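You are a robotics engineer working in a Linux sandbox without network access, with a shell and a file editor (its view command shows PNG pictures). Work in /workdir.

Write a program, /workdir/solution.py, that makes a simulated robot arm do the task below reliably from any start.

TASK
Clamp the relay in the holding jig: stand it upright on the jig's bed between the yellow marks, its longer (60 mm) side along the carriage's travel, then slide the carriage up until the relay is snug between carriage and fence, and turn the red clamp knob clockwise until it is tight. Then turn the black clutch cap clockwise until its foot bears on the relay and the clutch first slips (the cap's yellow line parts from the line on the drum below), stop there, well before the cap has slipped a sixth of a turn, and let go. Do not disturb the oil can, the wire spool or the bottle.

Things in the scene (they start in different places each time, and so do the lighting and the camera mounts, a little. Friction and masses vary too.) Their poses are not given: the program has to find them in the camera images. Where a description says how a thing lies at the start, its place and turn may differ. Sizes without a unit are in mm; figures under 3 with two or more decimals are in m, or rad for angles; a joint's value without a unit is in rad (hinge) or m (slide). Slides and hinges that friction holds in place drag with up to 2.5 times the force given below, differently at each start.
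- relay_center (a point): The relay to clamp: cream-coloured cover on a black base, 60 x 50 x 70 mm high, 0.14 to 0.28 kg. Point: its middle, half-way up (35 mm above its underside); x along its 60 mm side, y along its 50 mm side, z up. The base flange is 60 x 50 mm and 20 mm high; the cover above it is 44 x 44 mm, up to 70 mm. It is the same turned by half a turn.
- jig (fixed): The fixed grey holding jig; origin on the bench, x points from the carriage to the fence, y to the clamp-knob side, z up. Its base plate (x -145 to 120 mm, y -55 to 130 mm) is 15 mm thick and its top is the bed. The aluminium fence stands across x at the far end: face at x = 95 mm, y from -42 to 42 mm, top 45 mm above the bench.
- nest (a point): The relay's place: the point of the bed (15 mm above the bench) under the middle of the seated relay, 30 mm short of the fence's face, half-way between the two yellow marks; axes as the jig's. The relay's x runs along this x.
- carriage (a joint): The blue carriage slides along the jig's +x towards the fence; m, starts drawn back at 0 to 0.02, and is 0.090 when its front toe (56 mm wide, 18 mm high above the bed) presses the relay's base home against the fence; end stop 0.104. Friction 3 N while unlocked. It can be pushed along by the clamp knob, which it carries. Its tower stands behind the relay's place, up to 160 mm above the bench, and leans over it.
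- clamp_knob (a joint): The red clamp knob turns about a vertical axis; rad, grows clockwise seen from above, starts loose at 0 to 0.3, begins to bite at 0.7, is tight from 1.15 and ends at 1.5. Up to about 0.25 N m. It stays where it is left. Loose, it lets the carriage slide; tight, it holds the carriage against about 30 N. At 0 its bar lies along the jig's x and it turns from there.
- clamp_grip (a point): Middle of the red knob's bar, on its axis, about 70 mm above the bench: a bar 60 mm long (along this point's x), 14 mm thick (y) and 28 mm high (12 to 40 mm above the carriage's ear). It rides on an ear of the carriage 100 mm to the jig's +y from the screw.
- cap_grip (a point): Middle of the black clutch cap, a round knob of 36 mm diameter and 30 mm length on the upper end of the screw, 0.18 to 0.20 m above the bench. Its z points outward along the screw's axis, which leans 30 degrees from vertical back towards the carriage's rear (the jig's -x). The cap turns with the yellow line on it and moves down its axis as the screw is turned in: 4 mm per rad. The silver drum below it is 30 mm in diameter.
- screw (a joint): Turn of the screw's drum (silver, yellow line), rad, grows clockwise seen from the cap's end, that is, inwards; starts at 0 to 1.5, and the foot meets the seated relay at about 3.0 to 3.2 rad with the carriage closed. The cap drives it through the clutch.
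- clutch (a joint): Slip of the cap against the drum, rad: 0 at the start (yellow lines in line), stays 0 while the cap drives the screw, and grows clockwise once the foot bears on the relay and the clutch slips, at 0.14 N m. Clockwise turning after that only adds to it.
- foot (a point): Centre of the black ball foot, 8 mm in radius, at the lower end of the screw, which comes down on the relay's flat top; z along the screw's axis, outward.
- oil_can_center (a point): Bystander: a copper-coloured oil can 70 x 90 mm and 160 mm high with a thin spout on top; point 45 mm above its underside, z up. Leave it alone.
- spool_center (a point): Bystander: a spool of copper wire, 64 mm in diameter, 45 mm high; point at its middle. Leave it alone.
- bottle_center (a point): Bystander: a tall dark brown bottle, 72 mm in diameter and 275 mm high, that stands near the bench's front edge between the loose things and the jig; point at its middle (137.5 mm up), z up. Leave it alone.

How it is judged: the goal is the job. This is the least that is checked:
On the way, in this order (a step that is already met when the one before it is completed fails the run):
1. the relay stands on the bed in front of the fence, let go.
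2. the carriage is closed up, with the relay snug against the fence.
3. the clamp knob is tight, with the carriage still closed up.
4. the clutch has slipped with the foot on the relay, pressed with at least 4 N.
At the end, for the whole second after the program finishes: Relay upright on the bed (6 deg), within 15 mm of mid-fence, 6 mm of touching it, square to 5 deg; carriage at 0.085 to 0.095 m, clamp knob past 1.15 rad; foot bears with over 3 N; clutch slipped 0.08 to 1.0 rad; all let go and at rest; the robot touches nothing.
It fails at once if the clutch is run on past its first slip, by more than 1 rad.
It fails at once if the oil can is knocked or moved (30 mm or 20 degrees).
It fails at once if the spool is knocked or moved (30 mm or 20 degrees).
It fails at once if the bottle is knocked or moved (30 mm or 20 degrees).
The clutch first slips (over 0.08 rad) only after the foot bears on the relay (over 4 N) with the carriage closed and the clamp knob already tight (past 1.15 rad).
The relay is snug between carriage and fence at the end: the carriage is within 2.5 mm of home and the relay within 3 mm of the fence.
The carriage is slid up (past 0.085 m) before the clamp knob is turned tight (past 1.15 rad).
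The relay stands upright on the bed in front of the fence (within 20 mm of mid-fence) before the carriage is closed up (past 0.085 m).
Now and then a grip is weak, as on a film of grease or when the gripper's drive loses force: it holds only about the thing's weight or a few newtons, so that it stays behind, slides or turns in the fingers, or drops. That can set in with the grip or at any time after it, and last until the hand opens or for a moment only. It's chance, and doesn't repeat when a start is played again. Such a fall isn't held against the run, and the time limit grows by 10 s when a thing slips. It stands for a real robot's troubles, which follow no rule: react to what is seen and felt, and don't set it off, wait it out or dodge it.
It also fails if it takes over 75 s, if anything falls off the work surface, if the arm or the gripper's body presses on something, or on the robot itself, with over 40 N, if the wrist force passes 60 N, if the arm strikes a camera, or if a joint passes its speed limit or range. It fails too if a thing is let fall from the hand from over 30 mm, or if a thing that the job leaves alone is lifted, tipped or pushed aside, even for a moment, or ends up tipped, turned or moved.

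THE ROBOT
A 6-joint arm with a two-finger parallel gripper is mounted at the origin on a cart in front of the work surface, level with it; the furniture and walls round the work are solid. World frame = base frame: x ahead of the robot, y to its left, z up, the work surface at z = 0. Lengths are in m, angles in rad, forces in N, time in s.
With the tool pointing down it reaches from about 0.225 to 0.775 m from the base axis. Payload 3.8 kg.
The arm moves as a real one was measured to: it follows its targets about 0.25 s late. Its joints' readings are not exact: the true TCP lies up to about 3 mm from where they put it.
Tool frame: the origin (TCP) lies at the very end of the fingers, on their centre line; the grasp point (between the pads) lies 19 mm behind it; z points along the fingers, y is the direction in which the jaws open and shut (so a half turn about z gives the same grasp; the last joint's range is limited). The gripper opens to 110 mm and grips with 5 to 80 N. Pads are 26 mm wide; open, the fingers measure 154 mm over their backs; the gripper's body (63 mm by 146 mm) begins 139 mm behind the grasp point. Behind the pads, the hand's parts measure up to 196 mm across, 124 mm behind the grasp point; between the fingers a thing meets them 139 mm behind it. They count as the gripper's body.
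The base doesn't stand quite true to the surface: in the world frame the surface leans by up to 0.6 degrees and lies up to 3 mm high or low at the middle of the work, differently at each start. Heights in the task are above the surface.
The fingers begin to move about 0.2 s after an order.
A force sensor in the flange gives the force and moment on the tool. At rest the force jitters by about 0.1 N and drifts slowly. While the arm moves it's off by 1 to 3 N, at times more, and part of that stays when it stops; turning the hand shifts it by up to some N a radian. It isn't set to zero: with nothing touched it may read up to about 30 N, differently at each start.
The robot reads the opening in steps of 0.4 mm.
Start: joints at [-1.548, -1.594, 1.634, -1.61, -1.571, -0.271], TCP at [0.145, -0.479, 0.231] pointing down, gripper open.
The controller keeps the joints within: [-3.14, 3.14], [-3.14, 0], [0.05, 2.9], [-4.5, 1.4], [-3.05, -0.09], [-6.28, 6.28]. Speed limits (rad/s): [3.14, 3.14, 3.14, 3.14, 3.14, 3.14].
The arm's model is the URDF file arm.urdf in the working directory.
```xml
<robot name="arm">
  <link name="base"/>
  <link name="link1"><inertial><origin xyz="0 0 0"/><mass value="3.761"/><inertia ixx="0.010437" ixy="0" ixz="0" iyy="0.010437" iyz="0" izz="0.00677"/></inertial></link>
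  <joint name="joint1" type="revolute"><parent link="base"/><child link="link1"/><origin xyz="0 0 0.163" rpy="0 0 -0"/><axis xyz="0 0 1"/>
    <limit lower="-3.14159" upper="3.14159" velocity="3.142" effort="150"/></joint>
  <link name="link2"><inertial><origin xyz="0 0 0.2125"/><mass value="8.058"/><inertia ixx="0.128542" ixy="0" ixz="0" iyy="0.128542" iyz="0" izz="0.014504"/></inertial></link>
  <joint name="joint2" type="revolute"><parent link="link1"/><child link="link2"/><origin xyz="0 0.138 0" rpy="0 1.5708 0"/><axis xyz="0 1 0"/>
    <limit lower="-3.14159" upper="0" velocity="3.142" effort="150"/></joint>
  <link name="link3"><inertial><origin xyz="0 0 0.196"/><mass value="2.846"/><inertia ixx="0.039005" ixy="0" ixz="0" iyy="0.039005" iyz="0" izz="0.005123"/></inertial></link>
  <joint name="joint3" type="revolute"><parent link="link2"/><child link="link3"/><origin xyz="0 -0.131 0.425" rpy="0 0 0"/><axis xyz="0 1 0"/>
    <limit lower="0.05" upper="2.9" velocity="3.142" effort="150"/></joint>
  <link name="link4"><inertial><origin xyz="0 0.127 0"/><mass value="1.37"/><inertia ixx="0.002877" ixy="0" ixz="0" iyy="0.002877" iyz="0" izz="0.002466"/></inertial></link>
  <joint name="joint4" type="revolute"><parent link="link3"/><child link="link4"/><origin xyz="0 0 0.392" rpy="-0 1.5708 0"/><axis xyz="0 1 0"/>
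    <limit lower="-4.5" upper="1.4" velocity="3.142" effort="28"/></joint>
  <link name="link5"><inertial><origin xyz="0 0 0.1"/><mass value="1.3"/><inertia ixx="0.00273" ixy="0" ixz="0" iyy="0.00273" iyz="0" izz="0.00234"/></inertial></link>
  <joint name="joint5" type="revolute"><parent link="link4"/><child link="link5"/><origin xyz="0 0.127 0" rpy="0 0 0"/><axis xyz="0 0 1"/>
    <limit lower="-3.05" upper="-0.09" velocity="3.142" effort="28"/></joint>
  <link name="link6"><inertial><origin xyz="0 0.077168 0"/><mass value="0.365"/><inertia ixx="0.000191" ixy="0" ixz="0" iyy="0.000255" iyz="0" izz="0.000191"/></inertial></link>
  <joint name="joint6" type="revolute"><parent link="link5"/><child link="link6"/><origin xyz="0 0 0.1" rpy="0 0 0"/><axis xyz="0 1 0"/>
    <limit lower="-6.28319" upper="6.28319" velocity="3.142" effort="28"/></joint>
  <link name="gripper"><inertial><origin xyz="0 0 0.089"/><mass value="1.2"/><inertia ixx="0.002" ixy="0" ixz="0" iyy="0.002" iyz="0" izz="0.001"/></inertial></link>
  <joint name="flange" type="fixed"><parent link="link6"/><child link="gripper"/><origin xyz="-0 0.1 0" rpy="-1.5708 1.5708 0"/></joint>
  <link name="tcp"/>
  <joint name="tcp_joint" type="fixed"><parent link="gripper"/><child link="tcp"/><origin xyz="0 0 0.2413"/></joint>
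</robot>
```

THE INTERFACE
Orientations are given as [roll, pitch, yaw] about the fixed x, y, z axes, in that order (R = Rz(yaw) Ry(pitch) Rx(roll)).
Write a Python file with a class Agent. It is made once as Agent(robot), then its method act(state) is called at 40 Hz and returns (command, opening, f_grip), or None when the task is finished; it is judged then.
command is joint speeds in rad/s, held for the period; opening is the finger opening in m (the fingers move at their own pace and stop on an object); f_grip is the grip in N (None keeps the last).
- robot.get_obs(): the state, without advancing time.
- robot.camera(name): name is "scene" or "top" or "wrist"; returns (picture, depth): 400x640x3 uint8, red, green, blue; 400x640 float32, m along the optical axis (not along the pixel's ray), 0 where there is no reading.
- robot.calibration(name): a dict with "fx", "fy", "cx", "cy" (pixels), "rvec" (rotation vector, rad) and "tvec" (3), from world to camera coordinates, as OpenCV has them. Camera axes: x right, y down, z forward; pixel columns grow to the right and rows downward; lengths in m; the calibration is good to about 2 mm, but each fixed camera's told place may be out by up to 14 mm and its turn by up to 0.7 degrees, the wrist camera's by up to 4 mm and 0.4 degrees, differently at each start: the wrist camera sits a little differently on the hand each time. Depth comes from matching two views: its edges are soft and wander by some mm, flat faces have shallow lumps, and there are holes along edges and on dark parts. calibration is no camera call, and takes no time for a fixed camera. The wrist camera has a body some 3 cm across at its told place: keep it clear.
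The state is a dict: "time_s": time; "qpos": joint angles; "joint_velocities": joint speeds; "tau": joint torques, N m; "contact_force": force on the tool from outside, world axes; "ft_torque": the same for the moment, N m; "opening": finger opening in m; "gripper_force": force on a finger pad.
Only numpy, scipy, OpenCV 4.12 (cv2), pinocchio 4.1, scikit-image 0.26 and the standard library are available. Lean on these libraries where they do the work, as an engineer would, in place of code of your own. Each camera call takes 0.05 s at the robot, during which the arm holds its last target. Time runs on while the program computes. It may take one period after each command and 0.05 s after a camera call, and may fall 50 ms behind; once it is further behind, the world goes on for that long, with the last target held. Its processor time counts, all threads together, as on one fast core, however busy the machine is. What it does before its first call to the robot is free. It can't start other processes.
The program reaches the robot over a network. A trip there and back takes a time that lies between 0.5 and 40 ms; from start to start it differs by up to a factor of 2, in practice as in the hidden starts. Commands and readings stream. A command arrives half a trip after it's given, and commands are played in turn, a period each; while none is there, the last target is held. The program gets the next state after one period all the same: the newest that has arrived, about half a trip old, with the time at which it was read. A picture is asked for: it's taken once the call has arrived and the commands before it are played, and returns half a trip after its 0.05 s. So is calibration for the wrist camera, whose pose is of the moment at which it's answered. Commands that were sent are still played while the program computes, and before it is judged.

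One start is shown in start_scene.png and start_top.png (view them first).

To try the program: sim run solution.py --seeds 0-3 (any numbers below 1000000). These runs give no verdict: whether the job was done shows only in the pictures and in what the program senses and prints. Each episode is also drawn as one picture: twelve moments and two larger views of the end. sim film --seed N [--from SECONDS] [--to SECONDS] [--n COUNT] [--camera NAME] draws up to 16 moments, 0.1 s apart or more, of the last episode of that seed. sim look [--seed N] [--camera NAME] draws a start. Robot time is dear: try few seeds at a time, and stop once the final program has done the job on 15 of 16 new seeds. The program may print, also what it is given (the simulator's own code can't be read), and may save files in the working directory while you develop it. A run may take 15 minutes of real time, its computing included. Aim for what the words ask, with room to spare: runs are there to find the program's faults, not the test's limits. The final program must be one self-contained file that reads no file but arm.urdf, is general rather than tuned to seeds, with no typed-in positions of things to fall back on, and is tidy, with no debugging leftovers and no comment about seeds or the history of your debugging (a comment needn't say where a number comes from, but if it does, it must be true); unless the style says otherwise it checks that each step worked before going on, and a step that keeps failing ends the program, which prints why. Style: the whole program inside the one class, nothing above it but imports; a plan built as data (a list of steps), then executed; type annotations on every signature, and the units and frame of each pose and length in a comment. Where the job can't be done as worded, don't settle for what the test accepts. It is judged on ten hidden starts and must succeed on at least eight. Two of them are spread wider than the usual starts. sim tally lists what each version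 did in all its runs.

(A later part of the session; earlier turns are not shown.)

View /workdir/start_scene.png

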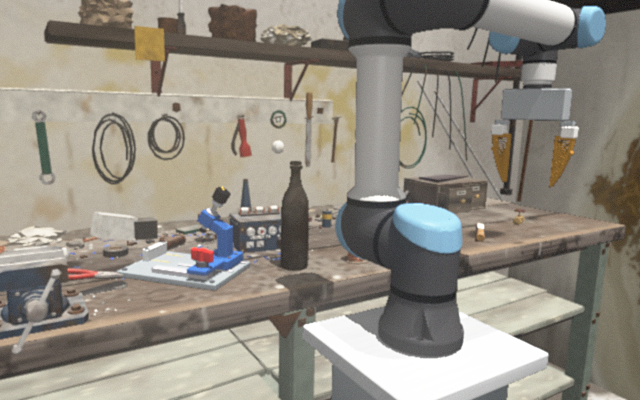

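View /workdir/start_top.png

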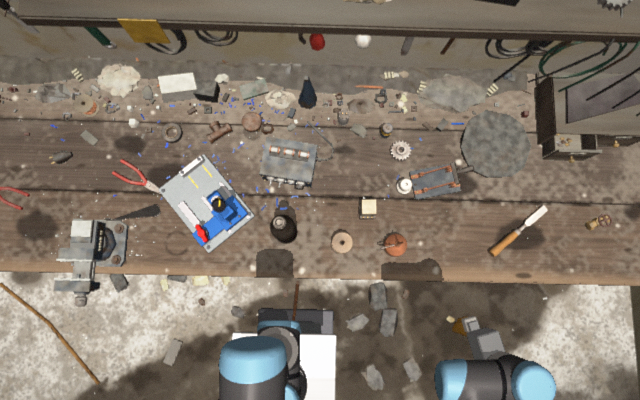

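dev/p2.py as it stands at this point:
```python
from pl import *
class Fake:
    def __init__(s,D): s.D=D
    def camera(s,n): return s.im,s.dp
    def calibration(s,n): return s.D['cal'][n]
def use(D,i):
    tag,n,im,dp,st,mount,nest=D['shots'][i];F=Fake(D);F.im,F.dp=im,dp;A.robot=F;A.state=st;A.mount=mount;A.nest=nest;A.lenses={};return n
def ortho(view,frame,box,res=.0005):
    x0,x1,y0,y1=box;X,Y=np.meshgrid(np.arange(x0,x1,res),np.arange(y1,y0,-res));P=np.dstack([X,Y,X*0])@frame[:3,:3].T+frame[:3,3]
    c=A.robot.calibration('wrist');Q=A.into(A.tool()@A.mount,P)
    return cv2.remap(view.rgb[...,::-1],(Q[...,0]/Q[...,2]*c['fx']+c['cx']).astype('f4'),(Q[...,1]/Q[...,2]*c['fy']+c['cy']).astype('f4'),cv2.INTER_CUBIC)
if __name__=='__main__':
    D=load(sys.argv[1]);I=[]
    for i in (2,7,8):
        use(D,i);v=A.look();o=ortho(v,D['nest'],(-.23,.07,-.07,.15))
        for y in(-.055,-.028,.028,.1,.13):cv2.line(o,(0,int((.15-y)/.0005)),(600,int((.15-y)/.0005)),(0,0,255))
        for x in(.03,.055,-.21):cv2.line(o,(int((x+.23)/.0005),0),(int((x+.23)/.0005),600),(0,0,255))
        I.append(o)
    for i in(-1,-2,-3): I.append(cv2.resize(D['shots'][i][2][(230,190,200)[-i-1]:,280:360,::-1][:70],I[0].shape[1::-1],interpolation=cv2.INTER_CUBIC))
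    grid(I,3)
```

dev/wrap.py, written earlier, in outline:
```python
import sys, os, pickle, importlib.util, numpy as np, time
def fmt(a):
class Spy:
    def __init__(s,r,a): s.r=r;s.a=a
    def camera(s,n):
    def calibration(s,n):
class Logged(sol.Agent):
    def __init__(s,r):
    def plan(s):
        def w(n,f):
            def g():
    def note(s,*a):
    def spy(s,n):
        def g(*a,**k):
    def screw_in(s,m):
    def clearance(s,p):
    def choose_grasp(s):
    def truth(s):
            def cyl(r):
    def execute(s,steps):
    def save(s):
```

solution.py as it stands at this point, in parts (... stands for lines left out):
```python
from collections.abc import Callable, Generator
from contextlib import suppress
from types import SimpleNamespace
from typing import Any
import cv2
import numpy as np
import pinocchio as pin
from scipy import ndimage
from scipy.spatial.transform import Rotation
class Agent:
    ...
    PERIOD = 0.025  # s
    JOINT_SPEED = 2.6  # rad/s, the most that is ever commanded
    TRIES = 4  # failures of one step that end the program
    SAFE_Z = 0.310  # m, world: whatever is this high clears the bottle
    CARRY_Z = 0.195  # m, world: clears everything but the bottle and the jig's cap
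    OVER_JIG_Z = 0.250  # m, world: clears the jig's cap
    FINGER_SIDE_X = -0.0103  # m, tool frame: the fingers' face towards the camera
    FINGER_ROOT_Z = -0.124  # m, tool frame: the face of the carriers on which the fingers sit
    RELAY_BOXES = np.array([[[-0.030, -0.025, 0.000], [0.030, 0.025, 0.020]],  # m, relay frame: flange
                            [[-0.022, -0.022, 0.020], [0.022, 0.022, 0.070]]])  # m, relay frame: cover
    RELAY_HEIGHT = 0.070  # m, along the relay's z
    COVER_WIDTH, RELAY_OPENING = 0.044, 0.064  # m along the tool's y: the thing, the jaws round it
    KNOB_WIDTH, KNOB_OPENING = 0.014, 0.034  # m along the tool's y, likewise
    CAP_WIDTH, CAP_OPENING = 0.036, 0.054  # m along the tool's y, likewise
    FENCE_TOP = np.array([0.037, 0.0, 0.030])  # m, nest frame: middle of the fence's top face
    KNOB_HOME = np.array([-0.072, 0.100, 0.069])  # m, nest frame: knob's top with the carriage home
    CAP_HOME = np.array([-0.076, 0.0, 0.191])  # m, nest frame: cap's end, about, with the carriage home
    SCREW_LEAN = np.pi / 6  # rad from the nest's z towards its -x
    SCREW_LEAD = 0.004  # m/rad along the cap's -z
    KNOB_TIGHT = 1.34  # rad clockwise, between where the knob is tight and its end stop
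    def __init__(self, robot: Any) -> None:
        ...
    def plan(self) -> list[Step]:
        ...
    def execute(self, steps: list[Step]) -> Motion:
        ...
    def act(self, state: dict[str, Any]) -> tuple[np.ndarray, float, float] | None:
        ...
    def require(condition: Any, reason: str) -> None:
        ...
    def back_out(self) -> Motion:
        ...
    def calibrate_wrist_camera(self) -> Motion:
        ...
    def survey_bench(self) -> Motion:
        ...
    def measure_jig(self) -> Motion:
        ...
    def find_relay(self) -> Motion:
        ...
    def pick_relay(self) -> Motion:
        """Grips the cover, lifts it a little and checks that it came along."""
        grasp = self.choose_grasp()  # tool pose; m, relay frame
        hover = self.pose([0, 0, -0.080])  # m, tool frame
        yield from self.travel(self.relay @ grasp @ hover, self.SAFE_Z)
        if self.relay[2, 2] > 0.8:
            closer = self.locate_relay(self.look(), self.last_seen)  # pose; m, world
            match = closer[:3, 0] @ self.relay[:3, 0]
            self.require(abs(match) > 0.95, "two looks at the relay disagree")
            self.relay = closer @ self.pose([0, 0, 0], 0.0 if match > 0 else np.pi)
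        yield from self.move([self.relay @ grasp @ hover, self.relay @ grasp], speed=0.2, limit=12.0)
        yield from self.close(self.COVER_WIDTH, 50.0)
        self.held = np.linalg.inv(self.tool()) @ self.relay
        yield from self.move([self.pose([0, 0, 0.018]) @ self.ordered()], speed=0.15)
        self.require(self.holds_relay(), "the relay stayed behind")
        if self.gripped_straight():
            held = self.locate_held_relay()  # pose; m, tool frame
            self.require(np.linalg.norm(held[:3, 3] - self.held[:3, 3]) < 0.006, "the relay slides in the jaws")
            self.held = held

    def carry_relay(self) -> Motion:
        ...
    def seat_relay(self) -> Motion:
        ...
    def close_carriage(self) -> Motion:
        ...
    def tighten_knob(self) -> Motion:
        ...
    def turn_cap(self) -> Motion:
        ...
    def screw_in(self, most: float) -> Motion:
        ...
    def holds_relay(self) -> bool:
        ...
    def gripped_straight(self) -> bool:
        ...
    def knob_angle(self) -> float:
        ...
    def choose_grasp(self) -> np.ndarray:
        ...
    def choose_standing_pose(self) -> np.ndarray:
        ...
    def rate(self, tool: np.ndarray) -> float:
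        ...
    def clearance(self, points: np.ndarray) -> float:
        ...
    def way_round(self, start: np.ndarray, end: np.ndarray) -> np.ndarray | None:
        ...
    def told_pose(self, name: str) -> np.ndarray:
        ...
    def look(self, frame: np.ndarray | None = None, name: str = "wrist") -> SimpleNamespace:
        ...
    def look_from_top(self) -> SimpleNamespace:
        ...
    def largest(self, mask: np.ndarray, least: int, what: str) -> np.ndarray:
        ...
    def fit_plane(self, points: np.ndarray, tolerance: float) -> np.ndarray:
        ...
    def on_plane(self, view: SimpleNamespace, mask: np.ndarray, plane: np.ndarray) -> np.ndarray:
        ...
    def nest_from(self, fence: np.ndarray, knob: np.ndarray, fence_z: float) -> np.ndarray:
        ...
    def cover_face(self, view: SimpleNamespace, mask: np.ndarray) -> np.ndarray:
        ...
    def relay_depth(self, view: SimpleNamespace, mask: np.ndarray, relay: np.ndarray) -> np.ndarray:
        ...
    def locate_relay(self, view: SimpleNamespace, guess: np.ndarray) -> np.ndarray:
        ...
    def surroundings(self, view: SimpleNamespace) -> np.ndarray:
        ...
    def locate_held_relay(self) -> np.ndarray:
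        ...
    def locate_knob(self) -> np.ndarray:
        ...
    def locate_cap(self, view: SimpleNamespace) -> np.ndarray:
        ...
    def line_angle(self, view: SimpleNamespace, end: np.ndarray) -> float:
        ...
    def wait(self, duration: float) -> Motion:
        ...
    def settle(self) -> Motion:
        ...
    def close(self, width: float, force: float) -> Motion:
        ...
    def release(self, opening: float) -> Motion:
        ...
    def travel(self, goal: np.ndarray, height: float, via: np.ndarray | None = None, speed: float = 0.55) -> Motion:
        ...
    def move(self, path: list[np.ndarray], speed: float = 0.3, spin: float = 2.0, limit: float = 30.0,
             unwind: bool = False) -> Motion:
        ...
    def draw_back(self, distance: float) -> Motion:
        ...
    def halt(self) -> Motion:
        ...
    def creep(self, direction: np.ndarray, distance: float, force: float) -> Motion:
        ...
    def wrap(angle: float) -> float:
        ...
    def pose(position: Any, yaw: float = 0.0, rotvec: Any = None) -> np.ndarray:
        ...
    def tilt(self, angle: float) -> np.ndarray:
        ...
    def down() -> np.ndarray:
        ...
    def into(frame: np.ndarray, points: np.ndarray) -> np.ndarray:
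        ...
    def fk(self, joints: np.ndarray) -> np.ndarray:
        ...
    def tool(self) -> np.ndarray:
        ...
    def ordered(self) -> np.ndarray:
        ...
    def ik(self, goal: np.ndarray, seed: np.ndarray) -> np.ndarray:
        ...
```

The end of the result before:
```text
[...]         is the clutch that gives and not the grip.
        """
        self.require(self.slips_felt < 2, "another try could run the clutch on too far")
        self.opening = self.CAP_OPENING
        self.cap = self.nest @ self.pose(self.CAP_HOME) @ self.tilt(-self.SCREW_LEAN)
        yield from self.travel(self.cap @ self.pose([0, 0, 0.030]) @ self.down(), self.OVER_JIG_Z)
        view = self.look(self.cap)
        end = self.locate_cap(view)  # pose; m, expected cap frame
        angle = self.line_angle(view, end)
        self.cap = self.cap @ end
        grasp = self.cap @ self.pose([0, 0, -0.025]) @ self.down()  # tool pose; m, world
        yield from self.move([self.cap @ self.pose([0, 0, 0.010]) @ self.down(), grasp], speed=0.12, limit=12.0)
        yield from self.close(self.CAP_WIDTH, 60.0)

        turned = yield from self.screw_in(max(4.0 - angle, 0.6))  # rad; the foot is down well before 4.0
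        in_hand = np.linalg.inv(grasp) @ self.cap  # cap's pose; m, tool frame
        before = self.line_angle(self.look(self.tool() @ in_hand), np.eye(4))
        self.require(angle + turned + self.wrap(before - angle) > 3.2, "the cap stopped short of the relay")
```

```bash
cd /workdir; python - <<'E'
s=open('solution.py').read()
a='''        self.require(self.holds_relay(), "the relay stayed behind")
'''
s=s.replace(a,a+'''        self.require(self.state["gripper_force"] > 0.5 * self.grip, "the grip has lost its force")
''')
open('solution.py','w').write(s)
E
sim run solution.py --seeds 100-107
```

```text
seed 100: ran (42.48 s)
  peaks (forces smoothed over 0.04 s; joint_speed as a share of its limit): {'wrist_N': 22.7, 'joint_speed': 0.64}
  printed:
    41.2 s: the relay is clamped.
seed 101: ran (41.05 s)
  peaks (forces smoothed over 0.04 s; joint_speed as a share of its limit): {'wrist_N': 27.11, 'joint_speed': 0.65}
  printed:
    39.7 s: the relay is clamped.
seed 102: ran (41.9 s)
  peaks (forces smoothed over 0.04 s; joint_speed as a share of its limit): {'wrist_N': 24.69, 'joint_speed': 0.65}
  printed:
    0.1 s: 'survey' failed: the fence is not in view.
    40.6 s: the relay is clamped.
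seed 103: ran (42.49 s)
  peaks (forces smoothed over 0.04 s; joint_speed as a share of its limit): {'wrist_N': 26.22, 'joint_speed': 0.66}
  printed:
    41.2 s: the relay is clamped.
seed 104: ran (41.14 s, 0.06 s of it while the program computed)
  peaks (forces smoothed over 0.04 s; joint_speed as a share of its limit): {'wrist_N': 29.83, 'joint_speed': 0.65}
  printed:
    39.8 s: the relay is clamped.
seed 105: ran (46.01 s)
  peaks (forces smoothed over 0.04 s; joint_speed as a share of its limit): {'wrist_N': 26.99, 'joint_speed': 0.69}
  printed:
    44.7 s: the relay is clamped.
seed 106: ran (45.25 s)
  peaks (forces smoothed over 0.04 s; joint_speed as a share of its limit): {'wrist_N': 25.04, 'joint_speed': 0.68}
  printed:
    43.9 s: the relay is clamped.
seed 107: ran (41.38 s)
  peaks (forces smoothed over 0.04 s; joint_speed as a share of its limit): {'wrist_N': 24.85, 'joint_speed': 0.65}
  printed:
    40.1 s: the relay is clamped.
seed 100 drawn, picture: /workdir/pics/film_43_100.png
seed 101 drawn, picture: /workdir/pics/film_43_101.png
seed 102 drawn, picture: /workdir/pics/film_43_102.png
seed 103 drawn, picture: /workdir/pics/film_43_103.png
seed 104 drawn, picture: /workdir/pics/film_43_104.png
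seed 105 drawn, picture: /workdir/pics/film_43_105.png
seed 106 drawn, picture: /workdir/pics/film_43_106.png
seed 107 drawn, picture: /workdir/pics/film_43_107.png
8 run
```

```bash
cd /workdir; mkdir -p data/t; cat > dev/cap2.py <<'E'
import pickle
class Agent:
    def __init__(s, robot): s.r=robot
    def act(s, st):
        d={'st':st}
        for n in ('wrist','top'):
            im,dp=s.r.camera(n); d[n]=(im,dp,s.r.calibration(n))
        k=int(abs(st['contact_force'][0])*1e5); pickle.dump(d,open(f'/workdir/data/t/{k}.pkl','wb')); print(k)
E
sim run dev/cap2.py --seeds 102,200-223 | grep -v peaks | tr -d '\n' | sed 's/seed/\n/g' | head -3; echo
cat > dev/p9.py <<'E'
from p2 import *
from wrap import fmt
from scipy import ndimage as ni
I=[]
for f in sorted(glob.glob('data/t/*.pkl')):
    d=pickle.load(open(f,'rb'));F=Fake(None);F.im,F.dp=d['top'][:2];A.robot=F;A.lenses={'top':d['top'][2]};A.state=d['st'];A.target=d['st']['qpos']
    out=[];o=sol.Agent.largest;M={}
    def L(m,l,w):
        M[w]=m;out.append(np.sort(np.bincount(ni.label(m)[0].ravel())[1:])[::-1][:2].tolist());return o(A,m,l,w)
    A.largest=L
    try:list(A.survey_bench())
    except RuntimeError as e:out.append(e)
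    v=A.look_from_top();m=M['the fence']
    print(f[7:],fmt(A.nest),A.free_spot*1000,out,np.percentile(v.val[m],[5,50]),np.median(v.sat[m]))
    im=F.im[...,::-1].copy();im[m]=(255,0,255);I.append(cv2.resize(im[120:280,130:440],None,fx=1.2,fy=1.2))
grid(I,5)
E
python dev/p9.py
```

View /workdir/pics/a.png

```text

 102: ran (1.45 s)  printed:    1836195
 200: ran (1.47 s)  printed:    1124756

1009368.pkl [[610.2 198.   15. ] [ 0.   0.  17.4]] [ 508.9 -108.8    0. ] [[861, 59], [110], [81, 7], [155, 32]] [132.7 238. ] 3.0
1023670.pkl [[574.5 147.8  15. ] [ 0.   0.  36.9]] [ 410.8 -390.3    0. ] [[773, 67], [102, 1], [42, 18], [180, 25]] [133.2 238. ] 3.5
1051747.pkl [[612.  170.2  15. ] [ 0.   0.  23.4]] [ 502.2 -219.8    0. ] [[845, 61], [109], [82, 6], [179, 29]] [139.1 243.5] 4.5
1124756.pkl [[607.5 189.1  15. ] [ 0.   0.  24.3]] [ 431.7 -289.6    0. ] [[846, 57], [106], [83, 3], [161, 26]] [126.7 222. ] 3.0
114946.pkl [[600.5 238.2  15. ] [ 0.   0.  35.8]] [ 534.4 -158.8    0. ] [[773, 69], [93], [91, 4], [127, 15]] [136.4 233. ] 3.0
1187949.pkl [[618.1 197.9  15. ] [ 0.  0. 37.]] [ 460.9 -256.4    0. ] [[812, 71], [101], [95, 4], [177, 42]] [127. 219.] 4.5
1199690.pkl [[635.5 259.4  15. ] [ 0.   0.  24.8]] [437.9 -45.    0. ] [[822, 58], [113], [95, 5], [174, 26]] [138. 239.] 9.0
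1271368.pkl [[623.5 251.6  15. ] [ 0.   0.  30.5]] [ 395.4 -394.7    0. ] [[790, 63], [101], [88, 4], [175, 22]] [133.3 223. ] 6.0
144049.pkl [[577.1 164.5  15. ] [ 0.   0.  34.6]] [ 487.8 -450.2    0. ] [[800, 61], [109], [74, 3], [201, 31]] [122.8 176. ] 4.0
1477141.pkl [[593.7 230.7  15. ] [ 0.   0.  35.1]] [ 479.1 -328.2    0. ] [[729, 61], [98], [67, 3], [167, 14]] [141. 243.] 1.0
1639233.pkl [[600.7 219.8  15. ] [ 0.   0.  38.4]] [ 437.8 -289.5    0. ] [[743, 69], [97], [77, 2], [184, 20]] [131. 214.] 7.0
1836195.pkl [[616.5 178.5  15. ] [ 0.   0.  27.7]] [ 508.7 -338.5    0. ] [[815, 68], [94], [67, 3], [170, 26]] [130.4 232. ] 7.0
1841552.pkl [[595.2 224.6  15. ] [ 0.   0.  45.2]] [ 373.9 -227.9    0. ] [[726, 76], [101], [83, 3], [180, 27]] [132.4 234. ] 2.0
1964481.pkl [[568.9 222.4  15. ] [ 0.   0.  42.5]] [ 576.2 -224.5    0. ] [[745, 73], [99], [108, 3], [181, 29]] [130. 245.] 3.0
2327243.pkl [[620.4 228.   15. ] [ 0.  0. 29.]] [ 512.2 -184.     0. ] [[762, 58], [106], [94, 2], [166, 34]] [138. 234.] 7.0
233988.pkl [[573.4 207.   15. ] [ 0.   0.  43.4]] [ 490.  -229.6    0. ] [[769, 69], [98], [74, 2], [187, 18]] [142. 243.] 4.0
250631.pkl [[592.7 181.   15. ] [ 0.   0.  34.8]] [ 573.2 -265.1    0. ] [[817, 77], [91], [87, 2], [145, 15]] [132.9 234. ] 3.0
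26772.pkl [[652.  202.4  15. ] [ 0.   0.  34.8]] [481.9 -75.    0. ] [[824, 77], [96], [88, 4], [167, 12]] [129.7 235. ] 4.0
376349.pkl [[672.4 212.2  15. ] [ 0.   0.  24.8]] [ 435.  -128.3    0. ] [[920, 54], [104], [115, 4], [183, 39]] [132. 241.] 2.0
425328.pkl [[581.6 239.5  15. ] [ 0.   0.  40.9]] [ 617.1 -169.5    0. ] [[861, 71], [108], [113, 1], [190, 22]] [129.8 246. ] 7.5
438417.pkl [[622.7 225.8  15. ] [ 0.   0.  34.6]] [ 517.2 -378.2    0. ] [[774, 64], [102], [66, 2], [171, 29]] [133.8 239. ] 3.0
629094.pkl [[627.3 206.8  15. ] [ 0.   0.  26.7]] [ 619.5 -176.4    0. ] [[758, 60], [111], [76, 6], [187, 34]] [133.  203.5] 4.0
806646.pkl [[603.1 229.1  15. ] [ 0.   0.  37.4]] [ 611.4 -233.2    0. ] [[860, 67], [106], [95, 5], [138, 46]] [141.3 221.5] 5.0
88177.pkl [[592.9 240.5  15. ] [ 0.  0. 36.]] [500.1 -34.7   0. ] [[777, 68], [99], [86, 3], [169, 15]] [136.8 253. ] 2.0
988943.pkl [[634.2 221.7  15. ] [ 0.   0.  41.7]] [ 489.1 -160.3    0. ] [[687, 75], [98], [78, 2], [151, 45]] [144. 255.] 4.0
```

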